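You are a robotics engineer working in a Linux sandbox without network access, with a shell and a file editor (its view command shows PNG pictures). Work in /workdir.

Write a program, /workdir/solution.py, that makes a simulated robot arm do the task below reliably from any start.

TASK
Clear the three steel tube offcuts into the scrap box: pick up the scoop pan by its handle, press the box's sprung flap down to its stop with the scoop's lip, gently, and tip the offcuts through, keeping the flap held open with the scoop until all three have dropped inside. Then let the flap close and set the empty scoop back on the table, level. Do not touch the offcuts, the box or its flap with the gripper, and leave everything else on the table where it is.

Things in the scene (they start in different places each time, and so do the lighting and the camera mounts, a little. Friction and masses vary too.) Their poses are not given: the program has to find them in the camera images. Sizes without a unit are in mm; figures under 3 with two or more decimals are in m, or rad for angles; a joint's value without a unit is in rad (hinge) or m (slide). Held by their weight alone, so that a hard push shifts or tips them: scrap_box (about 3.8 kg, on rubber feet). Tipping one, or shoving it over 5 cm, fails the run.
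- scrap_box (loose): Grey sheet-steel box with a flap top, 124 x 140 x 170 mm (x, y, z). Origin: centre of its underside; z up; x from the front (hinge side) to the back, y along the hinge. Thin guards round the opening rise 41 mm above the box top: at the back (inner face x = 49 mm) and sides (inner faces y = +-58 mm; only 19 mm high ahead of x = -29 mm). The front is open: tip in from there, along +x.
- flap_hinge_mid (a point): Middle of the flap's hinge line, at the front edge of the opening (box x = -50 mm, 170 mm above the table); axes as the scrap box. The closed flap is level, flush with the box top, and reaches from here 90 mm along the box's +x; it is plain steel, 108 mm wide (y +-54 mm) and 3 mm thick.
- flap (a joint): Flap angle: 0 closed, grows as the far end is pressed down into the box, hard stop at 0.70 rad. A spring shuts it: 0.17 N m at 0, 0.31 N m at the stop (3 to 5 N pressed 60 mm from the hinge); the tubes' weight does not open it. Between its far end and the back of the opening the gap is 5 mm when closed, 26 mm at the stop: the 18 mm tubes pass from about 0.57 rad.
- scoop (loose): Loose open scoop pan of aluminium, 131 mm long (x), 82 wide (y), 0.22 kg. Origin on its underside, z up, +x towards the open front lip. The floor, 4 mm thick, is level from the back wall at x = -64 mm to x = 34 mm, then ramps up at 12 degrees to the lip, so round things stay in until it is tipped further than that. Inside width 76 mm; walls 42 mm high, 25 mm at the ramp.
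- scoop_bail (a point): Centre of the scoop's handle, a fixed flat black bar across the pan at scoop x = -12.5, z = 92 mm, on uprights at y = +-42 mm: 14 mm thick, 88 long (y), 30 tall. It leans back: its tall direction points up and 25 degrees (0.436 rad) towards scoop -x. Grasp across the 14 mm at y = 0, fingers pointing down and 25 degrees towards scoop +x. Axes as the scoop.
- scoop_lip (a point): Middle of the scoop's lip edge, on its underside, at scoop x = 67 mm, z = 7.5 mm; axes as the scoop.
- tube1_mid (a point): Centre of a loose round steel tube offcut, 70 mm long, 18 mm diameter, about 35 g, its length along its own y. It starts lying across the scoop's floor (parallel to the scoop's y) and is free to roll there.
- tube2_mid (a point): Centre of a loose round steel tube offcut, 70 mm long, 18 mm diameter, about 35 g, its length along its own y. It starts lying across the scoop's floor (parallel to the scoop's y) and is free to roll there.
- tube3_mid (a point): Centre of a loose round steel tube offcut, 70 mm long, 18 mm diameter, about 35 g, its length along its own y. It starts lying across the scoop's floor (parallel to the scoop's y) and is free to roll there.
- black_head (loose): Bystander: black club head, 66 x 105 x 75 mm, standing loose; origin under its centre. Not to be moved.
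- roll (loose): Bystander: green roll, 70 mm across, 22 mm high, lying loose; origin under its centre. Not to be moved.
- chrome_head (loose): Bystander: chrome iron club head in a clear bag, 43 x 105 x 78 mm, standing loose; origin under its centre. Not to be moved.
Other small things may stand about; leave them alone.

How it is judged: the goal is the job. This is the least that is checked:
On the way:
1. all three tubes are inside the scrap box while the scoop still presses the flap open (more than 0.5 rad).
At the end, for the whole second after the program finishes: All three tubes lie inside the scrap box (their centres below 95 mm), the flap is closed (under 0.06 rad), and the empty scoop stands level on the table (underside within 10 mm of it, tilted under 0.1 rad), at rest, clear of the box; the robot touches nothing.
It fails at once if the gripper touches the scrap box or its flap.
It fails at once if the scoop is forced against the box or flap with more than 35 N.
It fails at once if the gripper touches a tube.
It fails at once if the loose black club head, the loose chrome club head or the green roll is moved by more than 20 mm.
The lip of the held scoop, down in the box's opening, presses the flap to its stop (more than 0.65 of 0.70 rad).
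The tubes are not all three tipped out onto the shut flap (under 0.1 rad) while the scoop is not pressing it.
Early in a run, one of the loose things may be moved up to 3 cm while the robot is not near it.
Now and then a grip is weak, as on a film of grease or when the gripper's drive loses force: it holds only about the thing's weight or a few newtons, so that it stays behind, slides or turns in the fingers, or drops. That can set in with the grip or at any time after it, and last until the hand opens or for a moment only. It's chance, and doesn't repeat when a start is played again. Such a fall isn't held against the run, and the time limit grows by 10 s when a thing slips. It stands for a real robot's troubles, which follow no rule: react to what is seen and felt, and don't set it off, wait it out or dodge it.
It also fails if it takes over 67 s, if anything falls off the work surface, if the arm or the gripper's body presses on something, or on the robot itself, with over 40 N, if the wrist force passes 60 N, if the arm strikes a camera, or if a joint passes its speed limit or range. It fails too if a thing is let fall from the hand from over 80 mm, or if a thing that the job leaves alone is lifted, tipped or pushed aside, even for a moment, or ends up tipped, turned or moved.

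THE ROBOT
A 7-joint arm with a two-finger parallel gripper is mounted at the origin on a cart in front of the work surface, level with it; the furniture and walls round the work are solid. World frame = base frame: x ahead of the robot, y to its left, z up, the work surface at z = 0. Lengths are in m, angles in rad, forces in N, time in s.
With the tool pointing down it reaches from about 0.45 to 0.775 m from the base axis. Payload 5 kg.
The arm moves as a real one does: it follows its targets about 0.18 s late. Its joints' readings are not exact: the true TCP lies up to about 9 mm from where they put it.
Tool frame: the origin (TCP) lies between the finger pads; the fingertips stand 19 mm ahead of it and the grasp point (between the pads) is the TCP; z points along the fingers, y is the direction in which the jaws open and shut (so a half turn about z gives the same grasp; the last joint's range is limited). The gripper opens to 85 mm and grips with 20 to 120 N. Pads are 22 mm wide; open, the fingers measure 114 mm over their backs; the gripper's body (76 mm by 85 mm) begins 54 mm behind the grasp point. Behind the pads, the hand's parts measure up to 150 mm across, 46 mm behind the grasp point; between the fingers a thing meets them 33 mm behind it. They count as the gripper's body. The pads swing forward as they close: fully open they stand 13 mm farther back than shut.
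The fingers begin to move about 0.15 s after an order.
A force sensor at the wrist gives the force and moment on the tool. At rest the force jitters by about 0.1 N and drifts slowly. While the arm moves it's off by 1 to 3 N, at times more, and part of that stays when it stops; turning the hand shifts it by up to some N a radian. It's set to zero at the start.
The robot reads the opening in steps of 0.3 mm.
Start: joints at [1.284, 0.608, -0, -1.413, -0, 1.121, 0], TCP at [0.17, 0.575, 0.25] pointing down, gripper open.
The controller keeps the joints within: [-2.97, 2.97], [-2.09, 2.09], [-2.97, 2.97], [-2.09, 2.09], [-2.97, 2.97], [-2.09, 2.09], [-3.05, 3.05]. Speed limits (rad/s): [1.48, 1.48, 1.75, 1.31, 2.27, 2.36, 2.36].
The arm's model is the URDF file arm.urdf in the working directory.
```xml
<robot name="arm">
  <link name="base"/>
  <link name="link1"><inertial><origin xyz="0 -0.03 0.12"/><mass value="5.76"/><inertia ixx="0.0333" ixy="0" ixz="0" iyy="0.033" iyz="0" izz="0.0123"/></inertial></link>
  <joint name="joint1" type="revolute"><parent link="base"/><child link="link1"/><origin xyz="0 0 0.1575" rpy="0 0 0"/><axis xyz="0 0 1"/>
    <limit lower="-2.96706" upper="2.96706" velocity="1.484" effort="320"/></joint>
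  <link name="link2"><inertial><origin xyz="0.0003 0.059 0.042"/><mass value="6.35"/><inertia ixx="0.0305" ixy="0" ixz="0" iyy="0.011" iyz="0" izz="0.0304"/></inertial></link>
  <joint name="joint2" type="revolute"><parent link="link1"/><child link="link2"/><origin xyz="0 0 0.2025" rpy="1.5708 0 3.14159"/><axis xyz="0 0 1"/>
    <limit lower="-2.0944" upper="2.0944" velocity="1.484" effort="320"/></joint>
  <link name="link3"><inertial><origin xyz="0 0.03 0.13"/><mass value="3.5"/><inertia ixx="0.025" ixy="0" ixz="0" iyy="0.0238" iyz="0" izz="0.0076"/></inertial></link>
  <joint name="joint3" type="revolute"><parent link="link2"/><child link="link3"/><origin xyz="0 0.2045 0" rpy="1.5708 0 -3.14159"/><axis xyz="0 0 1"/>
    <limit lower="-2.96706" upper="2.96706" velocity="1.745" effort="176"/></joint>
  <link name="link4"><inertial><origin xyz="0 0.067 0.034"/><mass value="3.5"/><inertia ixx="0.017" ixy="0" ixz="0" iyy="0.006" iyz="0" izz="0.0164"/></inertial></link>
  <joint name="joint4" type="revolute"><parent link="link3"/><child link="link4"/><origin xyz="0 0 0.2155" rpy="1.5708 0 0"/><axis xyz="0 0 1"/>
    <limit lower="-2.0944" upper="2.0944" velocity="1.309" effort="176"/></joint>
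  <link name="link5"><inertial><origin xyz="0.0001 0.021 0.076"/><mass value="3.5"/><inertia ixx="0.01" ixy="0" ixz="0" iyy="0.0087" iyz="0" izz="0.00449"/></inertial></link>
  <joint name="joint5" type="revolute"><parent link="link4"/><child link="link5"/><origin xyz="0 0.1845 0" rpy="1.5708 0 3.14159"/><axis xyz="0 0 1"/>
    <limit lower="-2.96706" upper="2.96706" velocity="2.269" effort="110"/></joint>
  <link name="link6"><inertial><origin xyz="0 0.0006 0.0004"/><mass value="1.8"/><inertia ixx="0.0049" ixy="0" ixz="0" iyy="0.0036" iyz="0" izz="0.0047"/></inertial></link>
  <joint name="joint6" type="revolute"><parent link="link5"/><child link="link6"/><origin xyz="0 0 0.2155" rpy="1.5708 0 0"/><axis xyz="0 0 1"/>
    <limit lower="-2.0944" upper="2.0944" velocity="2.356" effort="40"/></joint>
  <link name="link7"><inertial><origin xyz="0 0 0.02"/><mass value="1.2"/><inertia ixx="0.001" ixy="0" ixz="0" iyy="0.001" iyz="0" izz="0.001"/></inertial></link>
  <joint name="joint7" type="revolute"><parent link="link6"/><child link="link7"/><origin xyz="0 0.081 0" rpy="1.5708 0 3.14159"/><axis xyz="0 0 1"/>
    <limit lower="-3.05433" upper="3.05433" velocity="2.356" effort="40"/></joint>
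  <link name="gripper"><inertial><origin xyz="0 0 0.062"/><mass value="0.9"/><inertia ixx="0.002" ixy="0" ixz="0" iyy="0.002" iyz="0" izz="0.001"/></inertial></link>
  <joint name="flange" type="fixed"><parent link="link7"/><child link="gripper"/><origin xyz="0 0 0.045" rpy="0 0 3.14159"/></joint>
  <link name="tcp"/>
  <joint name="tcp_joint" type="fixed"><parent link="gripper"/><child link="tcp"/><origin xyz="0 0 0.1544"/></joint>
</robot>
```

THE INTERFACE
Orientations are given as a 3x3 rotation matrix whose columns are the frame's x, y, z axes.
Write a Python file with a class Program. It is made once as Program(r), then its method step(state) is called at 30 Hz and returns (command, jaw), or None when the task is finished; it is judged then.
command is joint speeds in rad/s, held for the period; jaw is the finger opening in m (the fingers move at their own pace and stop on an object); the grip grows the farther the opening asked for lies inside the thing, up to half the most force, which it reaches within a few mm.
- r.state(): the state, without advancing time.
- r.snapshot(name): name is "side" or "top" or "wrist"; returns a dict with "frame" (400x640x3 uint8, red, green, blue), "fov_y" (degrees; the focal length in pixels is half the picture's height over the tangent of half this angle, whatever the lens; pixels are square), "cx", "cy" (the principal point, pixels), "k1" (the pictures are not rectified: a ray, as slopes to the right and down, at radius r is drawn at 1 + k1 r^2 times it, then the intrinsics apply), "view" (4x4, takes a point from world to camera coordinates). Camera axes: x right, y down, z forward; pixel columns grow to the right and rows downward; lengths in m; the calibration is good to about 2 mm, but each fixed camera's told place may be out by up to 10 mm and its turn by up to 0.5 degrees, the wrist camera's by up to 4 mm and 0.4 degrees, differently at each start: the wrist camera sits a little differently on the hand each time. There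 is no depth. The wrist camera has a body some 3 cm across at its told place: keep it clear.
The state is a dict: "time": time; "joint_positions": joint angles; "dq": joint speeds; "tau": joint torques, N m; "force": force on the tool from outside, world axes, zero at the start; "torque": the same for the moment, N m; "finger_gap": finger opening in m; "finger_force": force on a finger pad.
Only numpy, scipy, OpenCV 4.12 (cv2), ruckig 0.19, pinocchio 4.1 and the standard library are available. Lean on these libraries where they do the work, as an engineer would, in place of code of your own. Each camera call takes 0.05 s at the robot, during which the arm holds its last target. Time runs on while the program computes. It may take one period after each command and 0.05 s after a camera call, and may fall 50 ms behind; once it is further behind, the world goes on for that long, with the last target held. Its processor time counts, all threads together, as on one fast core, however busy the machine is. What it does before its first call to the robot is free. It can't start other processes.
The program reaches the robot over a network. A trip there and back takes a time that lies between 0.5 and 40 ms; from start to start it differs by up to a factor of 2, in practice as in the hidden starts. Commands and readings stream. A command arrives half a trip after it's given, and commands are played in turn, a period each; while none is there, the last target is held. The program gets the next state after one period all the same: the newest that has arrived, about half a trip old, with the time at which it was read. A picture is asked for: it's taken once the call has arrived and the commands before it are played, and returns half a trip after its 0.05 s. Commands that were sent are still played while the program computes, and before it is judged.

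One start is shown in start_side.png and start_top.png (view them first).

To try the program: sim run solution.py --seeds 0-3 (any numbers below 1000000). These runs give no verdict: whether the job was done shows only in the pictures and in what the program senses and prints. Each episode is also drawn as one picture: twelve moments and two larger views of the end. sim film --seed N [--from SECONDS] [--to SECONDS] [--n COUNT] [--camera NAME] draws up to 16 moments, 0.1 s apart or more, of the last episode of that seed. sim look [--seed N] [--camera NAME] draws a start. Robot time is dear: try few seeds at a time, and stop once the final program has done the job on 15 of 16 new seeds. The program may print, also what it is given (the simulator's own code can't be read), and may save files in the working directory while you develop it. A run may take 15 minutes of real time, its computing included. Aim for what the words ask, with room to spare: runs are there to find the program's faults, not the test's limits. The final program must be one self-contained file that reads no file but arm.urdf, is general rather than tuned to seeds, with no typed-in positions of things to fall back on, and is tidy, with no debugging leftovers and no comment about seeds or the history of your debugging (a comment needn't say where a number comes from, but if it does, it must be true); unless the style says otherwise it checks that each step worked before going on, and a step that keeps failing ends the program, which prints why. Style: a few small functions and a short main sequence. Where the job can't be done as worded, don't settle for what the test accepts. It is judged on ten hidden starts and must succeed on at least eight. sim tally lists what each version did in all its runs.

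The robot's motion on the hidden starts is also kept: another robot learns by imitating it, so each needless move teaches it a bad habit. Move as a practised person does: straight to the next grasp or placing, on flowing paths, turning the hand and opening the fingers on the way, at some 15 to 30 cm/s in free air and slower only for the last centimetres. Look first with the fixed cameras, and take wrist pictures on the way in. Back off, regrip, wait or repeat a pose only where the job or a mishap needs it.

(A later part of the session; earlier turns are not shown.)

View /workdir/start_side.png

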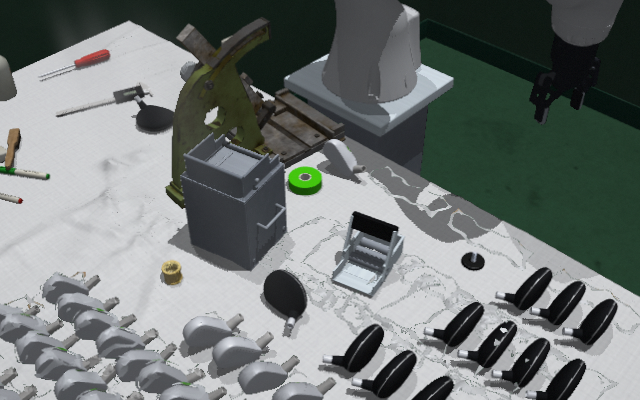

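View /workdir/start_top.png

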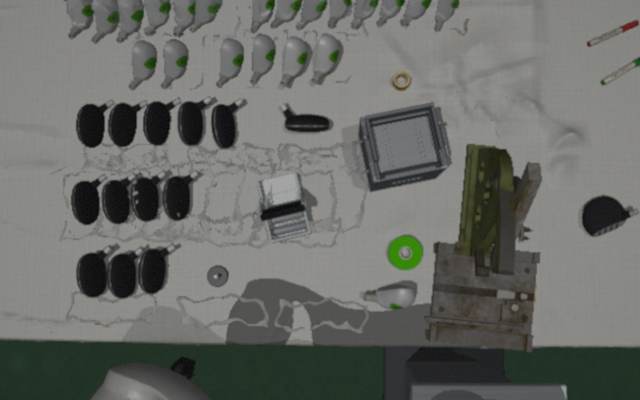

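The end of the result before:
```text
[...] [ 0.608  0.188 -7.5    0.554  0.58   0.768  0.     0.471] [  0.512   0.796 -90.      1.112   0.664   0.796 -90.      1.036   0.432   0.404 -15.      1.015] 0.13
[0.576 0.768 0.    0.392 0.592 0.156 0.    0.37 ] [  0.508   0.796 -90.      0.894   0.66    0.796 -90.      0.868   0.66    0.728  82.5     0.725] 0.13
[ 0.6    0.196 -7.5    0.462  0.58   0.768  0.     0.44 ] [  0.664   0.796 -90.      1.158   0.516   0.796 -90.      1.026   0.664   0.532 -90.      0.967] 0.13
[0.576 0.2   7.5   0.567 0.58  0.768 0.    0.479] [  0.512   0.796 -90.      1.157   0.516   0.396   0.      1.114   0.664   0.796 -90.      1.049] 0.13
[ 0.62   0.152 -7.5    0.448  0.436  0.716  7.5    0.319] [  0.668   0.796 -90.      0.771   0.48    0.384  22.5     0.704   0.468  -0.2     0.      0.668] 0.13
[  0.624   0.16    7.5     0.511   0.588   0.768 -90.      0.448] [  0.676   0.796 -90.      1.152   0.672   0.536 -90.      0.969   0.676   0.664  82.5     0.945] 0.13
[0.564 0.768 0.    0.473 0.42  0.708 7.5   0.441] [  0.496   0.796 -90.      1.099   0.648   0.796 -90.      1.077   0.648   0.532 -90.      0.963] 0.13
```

```bash
cd /workdir; cat > kin.py <<'E'
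import numpy as np, pinocchio as pin
from scipy.spatial.transform import Rotation as Rot
M=pin.buildModelFromUrdf('arm.urdf');Dt=M.createData();F=M.getFrameId('tcp')
Q0=np.array([1.284, 0.608, -0, -1.413, -0, 1.121, 0])
def fk(q):
    pin.framesForwardKinematics(M,Dt,q);return Dt.oMf[F].homogeneous.copy()
def pose(x,y,z,yaw=0,pitch=0,roll=0):
    T=np.eye(4);T[:3,:3]=Rot.from_euler('ZYX',[yaw,pitch,roll]).as_matrix();T[:3,3]=x,y,z;return T
def ik(T,q,n=3):
    for _ in range(n):
        A=fk(q);J=pin.computeFrameJacobian(M,Dt,q,F,pin.LOCAL_WORLD_ALIGNED)
        e=np.r_[T[:3,3]-A[:3,3],pin.log3(T[:3,:3]@A[:3,:3].T)]
        J=np.delete(J,2,1)
        q=q+np.insert(np.clip(np.linalg.solve(J.T@J+1e-5*np.eye(6),J.T@e),-.2,.2),2,0)
    return q
E
cat > t.py <<'E'
from kin import *
np.set_printoptions(precision=3,suppress=True,linewidth=200)
print(fk(Q0))
G=np.eye(4);G[:3,:3]=[[0,1,0],[1,0,0],[0,0,-1]]
H=pose(-.0125,0,.092,0,-.436)@G
print(ik(pose(.46,.40,0)@H,Q0,50))
for bx,by,yaw in[(.57,.21,.3),(.6,.18,0),(.625,.16,.15),(.63,.21,.3),(.63,.21,-.3),(.63,.15,.3)]:
  for th,d in [(0,0),(45,.055),(53,.05),(56,.05),(60,.05)]:
    T=pose(bx,by,0,yaw)@pose(-.05+d*np.cos(.7),0,.17-d*np.sin(.7),0,np.radians(th))@pose(-.067,0,-.0075)@H
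    q=ik(T,Q0,80);print(bx,by,yaw,th,q,round(np.linalg.norm(fk(q)[:3,3]-T[:3,3]),4))
E
python t.py
```

```text
[[ 0.283  0.959 -0.     0.17 ]
 [ 0.959 -0.283 -0.     0.575]
 [-0.    -0.    -1.     0.25 ]
 [ 0.     0.     0.     1.   ]]
[ 0.882  0.74   0.    -1.774 -0.803  0.47   0.009]
0.57 0.21 0.3 0 [ 0.389  0.148  0.    -2.152 -0.095  0.408 -1.402] 0.0
0.57 0.21 0.3 45 [ 0.346  0.858  0.    -1.02   0.016  1.613 -1.527] 0.0
0.57 0.21 0.3 53 [ 0.343  1.01   0.    -0.771  0.021  1.849 -1.527] 0.0
0.57 0.21 0.3 56 [ 0.342  1.083  0.    -0.652  0.023  1.947 -1.526] 0.0
0.57 0.21 0.3 60 [ 0.341  1.199  0.    -0.457  0.027  2.096 -1.524] 0.0
0.6 0.18 0 0 [ 0.473  0.222  0.    -2.06  -0.411  0.502 -0.772] 0.0
0.6 0.18 0 45 [ 0.255  0.901  0.    -0.941  0.087  1.639 -1.325] 0.0
0.6 0.18 0 53 [ 0.239  1.061  0.    -0.674  0.117  1.882 -1.323] 0.0
0.6 0.18 0 56 [ 0.233  1.141  0.    -0.539  0.131  1.987 -1.317] 0.0
0.6 0.18 0 60 [ 0.226  1.285  0.    -0.285  0.156  2.165 -1.297] 0.0
0.625 0.16 0.15 0 [ 0.313  0.23   0.    -2.05  -0.163  0.436 -1.275] 0.0
0.625 0.16 0.15 45 [ 0.238  0.966  0.    -0.819  0.03   1.705 -1.484] 0.0
0.625 0.16 0.15 53 [ 0.233  1.161  0.    -0.48   0.042  1.988 -1.48 ] 0.0
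0.625 0.16 0.15 56 [ 0.231  1.286  0.    -0.252  0.05   2.143 -1.475] 0.0
0.625 0.16 0.15 60 [ 0.228  1.477  0.    -0.104  0.013  2.392 -1.522] 0.071
0.63 0.21 0.3 0 [ 0.335  0.264  0.    -2.004 -0.035  0.438 -1.508] 0.0
0.63 0.21 0.3 45 [ 0.319  1.032  0.    -0.694  0.007  1.765 -1.552] 0.0
0.63 0.21 0.3 53 [ 0.318  1.299  0.    -0.205  0.01   2.127 -1.55 ] 0.0
0.63 0.21 0.3 56 [ 0.317  1.591  0.     0.059  0.013  2.463 -1.547] 0.0973
0.63 0.21 0.3 60 [ 0.321  1.839  0.     0.095  0.003  2.799 -1.55 ] 0.2005
0.63 0.21 -0.3 0 [ 0.624  0.399  0.    -1.81  -0.529  0.731 -0.284] 0.0
0.63 0.21 -0.3 45 [ 0.25   0.979  0.    -0.794  0.181  1.668 -1.031] 0.0
0.63 0.21 -0.3 53 [ 0.218  1.149  0.    -0.503  0.249  1.913 -1.02 ] 0.0
0.63 0.21 -0.3 56 [ 0.206  1.247  0.    -0.33   0.283  2.032 -0.999] 0.0
0.63 0.21 -0.3 60 [ 0.191  1.327  0.    -0.139  0.26   2.138 -1.066] 0.0193
0.63 0.15 0.3 0 [ 0.193  0.232  0.    -2.046  0.108  0.431 -1.767] 0.0
0.63 0.15 0.3 45 [ 0.242  0.974  0.    -0.803 -0.02   1.713 -1.628] 0.0
0.63 0.15 0.3 53 [ 0.245  1.175  0.    -0.451 -0.028  2.004 -1.631] 0.0
0.63 0.15 0.3 56 [ 0.247  1.316  0.    -0.19  -0.033  2.175 -1.635] 0.0
0.63 0.15 0.3 60 [ 0.249  1.529  0.    -0.068 -0.003  2.45  -1.598] 0.0896
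```

```bash
cd /workdir; cat > probe2.py <<'E'
import pickle, os, time, numpy as np, pinocchio as pin
from scipy.spatial.transform import Rotation as Rot
M=pin.buildModelFromUrdf('arm.urdf');Dt=M.createData();F=M.getFrameId('tcp')
G=np.array([[0,1,0],[1,0,0],[0,0,-1.]])
def fk(q):
    pin.framesForwardKinematics(M,Dt,q);return Dt.oMf[F].homogeneous.copy()
def pose(x,y,z,yaw=0,pitch=0,roll=0):
    T=np.eye(4);T[:3,:3]=Rot.from_euler('ZYX',[yaw,pitch,roll]).as_matrix()@G;T[:3,3]=x,y,z;return T
def ik(T,q,n=3):
    for _ in range(n):
        A=fk(q);J=pin.computeFrameJacobian(M,Dt,q,F,pin.LOCAL_WORLD_ALIGNED)
        e=np.r_[T[:3,3]-A[:3,3],pin.log3(T[:3,:3]@A[:3,:3].T)]
        q=q+J.T@np.linalg.solve(J@J.T+1e-4*np.eye(6),e)
    return q
class Program:
    def __init__(s,r): s.r=r; s.g=s.run(); s.log=[]
    def step(s,st):
        s.st=st; s.log.append((st,getattr(s,'q',None))); return next(s.g,None)
    def run(s):
        s.q=s.st['joint_positions'].copy();p=np.r_[fk(s.q)[:3,3],-.287,0,0]
        pics=[]
        def snap(n,tag):
            a=s.r.snapshot(n);a['tag']=tag;a['name']=n;a['st']=s.r.state();a['before']=s.st;a['qc']=s.q.copy();pics.append(a)
        snap('top','0');snap('side','0')
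        for g,T in [([.38,.44,.21,0,-.40,0],1.8),([.42,.41,.16,0,-.436,0],.8),([.50,.30,.33,0,-.436,0],1.6),([.54,.19,.30,0,-.35,0],1.2)]:
            g=np.array(g);N=int(T*30)
            for i in range(1,N+1):
                u=i/N;u=u**3*(10-15*u+6*u*u);q=ik(pose(*(p+(g-p)*u)),s.q);v=(q-s.q)*30;s.q=q
                yield v,.05
                if i==int(N*.75): snap('wrist','mov')
            p=g
            for i in range(15): yield np.zeros(7),.05
            snap('wrist','still')
        snap('top','1');snap('side','1')
        pickle.dump((pics,s.log),open(f'data/w{time.time_ns()%10**9}.pkl','wb'))
E
sim run probe2.py --seeds 0-2; ls data pics
cat > t.py <<'E'
import pickle,glob,cv2,numpy as np
for k,f in enumerate(sorted(glob.glob('data/w*.pkl'))):
    P,_=pickle.load(open(f,'rb'));T=[p['frame'][...,::-1] for p in P[2:]]+[P[0]['frame'][...,::-1],P[1]['frame'][...,::-1]]
    cv2.imwrite(f'pics/w{k}.png',np.vstack([np.hstack(T[i:i+3]) for i in range(0,12,3)]))
E
python t.py
```

View /workdir/pics/w0.png

```text
seed 0: ran (9.35 s)
  peaks (forces smoothed over 0.04 s; joint_speed as a share of its limit): {'wrist_N': 1.73, 'joint_speed': 0.27}
seed 1: ran (9.33 s)
  peaks (forces smoothed over 0.04 s; joint_speed as a share of its limit): {'wrist_N': 1.82, 'joint_speed': 0.27}
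seed 2: ran (9.34 s)
  peaks (forces smoothed over 0.04 s; joint_speed as a share of its limit): {'wrist_N': 1.73, 'joint_speed': 0.27}
seed 0 drawn, picture: /workdir/pics/film_15_0.png
seed 1 drawn, picture: /workdir/pics/film_15_1.png
seed 2 drawn, picture: /workdir/pics/film_15_2.png
3 run
data:
s0.pkl
s1.pkl
s10.pkl
s11.pkl
s2.pkl
s3.pkl
s4.pkl
s5.pkl
s6.pkl
s7.pkl
s8.pkl
s9.pkl
w182781228.pkl
w882803496.pkl
w997953900.pkl

pics:
film_15_0.png
film_15_1.png
film_15_2.png
look_1.png
look_2.png
look_3.png
ms.png
mt.png
mz.png
mz2.png
```

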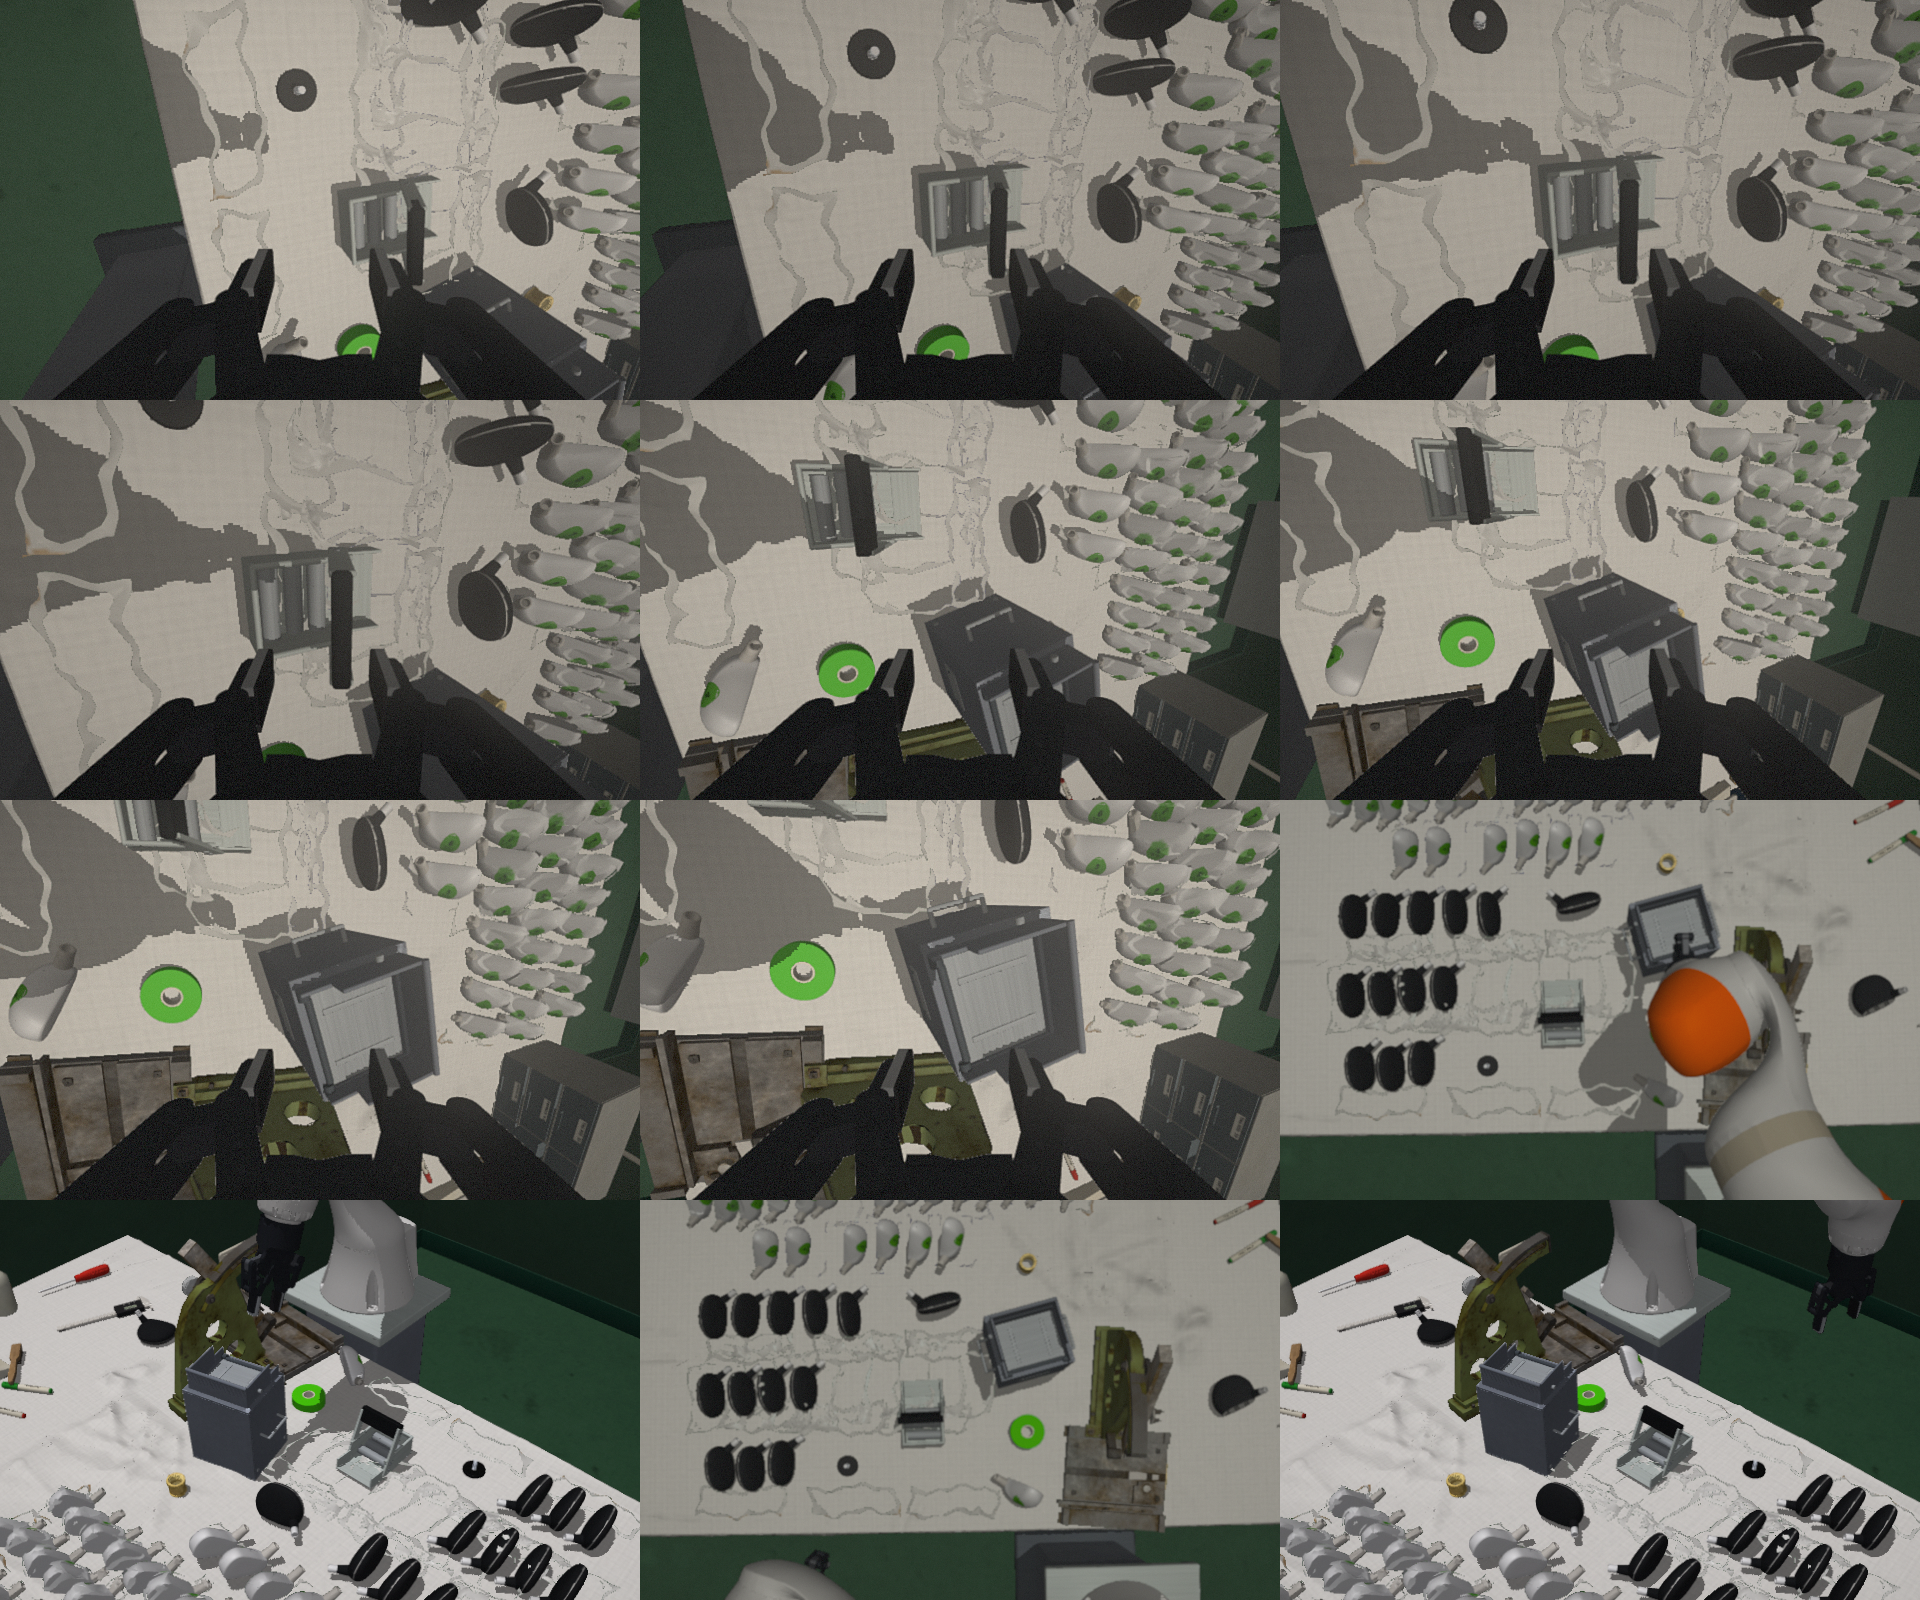

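```bash
cd /workdir; cat > t.py <<'E'
import pickle,glob,cv2,numpy as np
A=[];B=[]
for k,f in enumerate(sorted(glob.glob('data/w*.pkl'))):
    P,L=pickle.load(open(f,'rb'))
    z=lambda im,k:cv2.resize((255*(im[...,::-1]/255.)**.7).astype('u1'),None,fx=k,fy=k,interpolation=cv2.INTER_CUBIC)
    A.append(np.vstack([z(P[5]['frame'][110:330,210:430],3),z(P[7]['frame'][0:220,110:330],3)]));B.append(z(P[9]['frame'][70:370,230:550],3))
    from kin import *
    np.set_printoptions(precision=4,suppress=True,linewidth=200)
    for p in P[2:10]:
        C=np.linalg.inv(p['view'])
        print(p['tag'],p['before']['time'],p['st']['time'],(np.linalg.inv(fk(p['st']['joint_positions']))@C)[:3,3],p['st']['force'],p['st']['torque'],abs(p['qc']-p['st']['joint_positions']).max())
print((np.linalg.inv(fk(p['st']['joint_positions']))@C))
cv2.imwrite('pics/a.png',np.hstack(A));cv2.imwrite('pics/b.png',np.hstack(B[:2]))
E
python t.py
```

View /workdir/pics/a.png

View /workdir/pics/b.png

```text
mov 1.4417 1.4917 [ 0.0841 -0.0057 -0.128 ] [0.5391 0.0748 0.1846] [-0.0068  0.2982 -0.0265] 0.0519077918387949
still 2.4583 2.5083 [ 0.0787 -0.0007 -0.124 ] [-0.2137  0.4611 -0.1555] [-0.0132  0.4351  0.0017] 5.8184845125985873e-05
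mov 3.1083 3.1667 [ 0.0816 -0.0018 -0.1301] [ 0.4589 -0.1627 -0.5747] [-0.0068  0.4369  0.0009] 0.035222689476957725
still 3.8667 3.9167 [ 0.0786 -0.0007 -0.1239] [ 0.0787  0.7289 -0.0896] [-0.      0.473   0.0003] 7.500312824570976e-05
mov 5.1167 5.175 [ 0.0845 -0.0083 -0.1176] [ 0.3625 -1.4388  1.5658] [-0.0346  0.3844 -0.013 ] 0.0471143296608072
still 6.075 6.125 [ 0.0786 -0.0007 -0.124 ] [-0.0969  0.216   0.0293] [ 0.024   0.4618 -0.005 ] 6.273203180107156e-05
mov 7.025 7.075 [ 0.0858 -0.0031 -0.1267] [ 0.4122 -0.2652  1.0672] [-0.0461  0.3763 -0.0157] 0.05300491591696632
still 7.875 7.9333 [ 0.0786 -0.0007 -0.124 ] [0.1158 0.4062 0.2868] [-0.0011  0.362  -0.0012] 8.99627199616726e-05
mov 1.4417 1.4917 [ 0.0841 -0.0057 -0.128 ] [ 1.0133  0.2035 -0.1905] [-0.0086  0.3051 -0.0076] 0.05197489027402402
still 2.4583 2.5167 [ 0.0786 -0.0007 -0.124 ] [-0.4112  0.3332 -0.4485] [ 0.0213  0.4181 -0.002 ] 4.961516267482091e-05
mov 3.1167 3.1667 [ 0.0817 -0.0018 -0.1302] [-0.2597 -0.2078 -1.4373] [-0.0073  0.4383  0.0017] 0.037863696241881795
still 3.8667 3.925 [ 0.0787 -0.0007 -0.124 ] [-0.5106  0.1984 -0.2758] [ 0.0107  0.4747 -0.0049] 8.658909883729748e-05
mov 5.125 5.175 [ 0.0837 -0.0072 -0.1184] [-0.2781 -2.5132 -0.0769] [-0.0358  0.4231 -0.0068] 0.05051507075981487
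still 6.075 6.1333 [ 0.0786 -0.0007 -0.124 ] [-0.245   0.1745 -0.2756] [ 0.0027  0.4797 -0.0022] 7.016732944853388e-05
mov 7.0333 7.0833 [ 0.0857 -0.003  -0.1267] [ 0.4514 -0.5725  0.1293] [-0.0422  0.3738 -0.0135] 0.05287643499280881
still 7.8833 7.9417 [ 0.0787 -0.0007 -0.124 ] [ 0.0931  0.5372 -0.1428] [-0.0076  0.3895 -0.0135] 0.00011028721536721076
mov 1.4417 1.4917 [ 0.0841 -0.0057 -0.128 ] [ 1.8731 -1.1086 -1.1803] [-0.0308  0.2881 -0.0061] 0.0519288988430362
still 2.4583 2.5167 [ 0.0787 -0.0007 -0.124 ] [-0.3331 -0.1482 -0.0318] [-0.0035  0.4385  0.0082] 7.874829457188426e-05
mov 3.1167 3.1667 [ 0.0817 -0.0018 -0.1302] [ 0.9486 -0.3559 -0.3887] [-0.0208  0.4328 -0.0111] 0.03773872202201001
still 3.8667 3.925 [ 0.0787 -0.0007 -0.124 ] [ 0.0313 -0.1329  0.5151] [-0.0137  0.4672 -0.018 ] 0.00010726173391972793
mov 5.125 5.175 [ 0.0838 -0.0073 -0.1184] [ 0.2286 -1.2645  0.0769] [-0.0387  0.4264 -0.0317] 0.05052315914041283
still 6.075 6.125 [ 0.0787 -0.0007 -0.124 ] [ 0.0431 -0.0912  0.1537] [-0.0123  0.4491  0.0035] 6.605010009819168e-05
mov 7.025 7.0833 [ 0.0856 -0.003  -0.1266] [ 0.5169 -0.8754  0.1693] [-0.0642  0.3668 -0.0213] 0.04935761480189993
still 7.8833 7.9333 [ 0.0787 -0.0007 -0.1239] [-0.2234 -0.2046 -0.0045] [-0.0038  0.3654  0.0005] 6.817639531081499e-05
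[[ 0.0007 -0.9515 -0.3076  0.0787]
 [ 1.      0.0011 -0.0013 -0.0007]
 [ 0.0016 -0.3076  0.9515 -0.1239]
 [ 0.      0.      0.      1.    ]]
```

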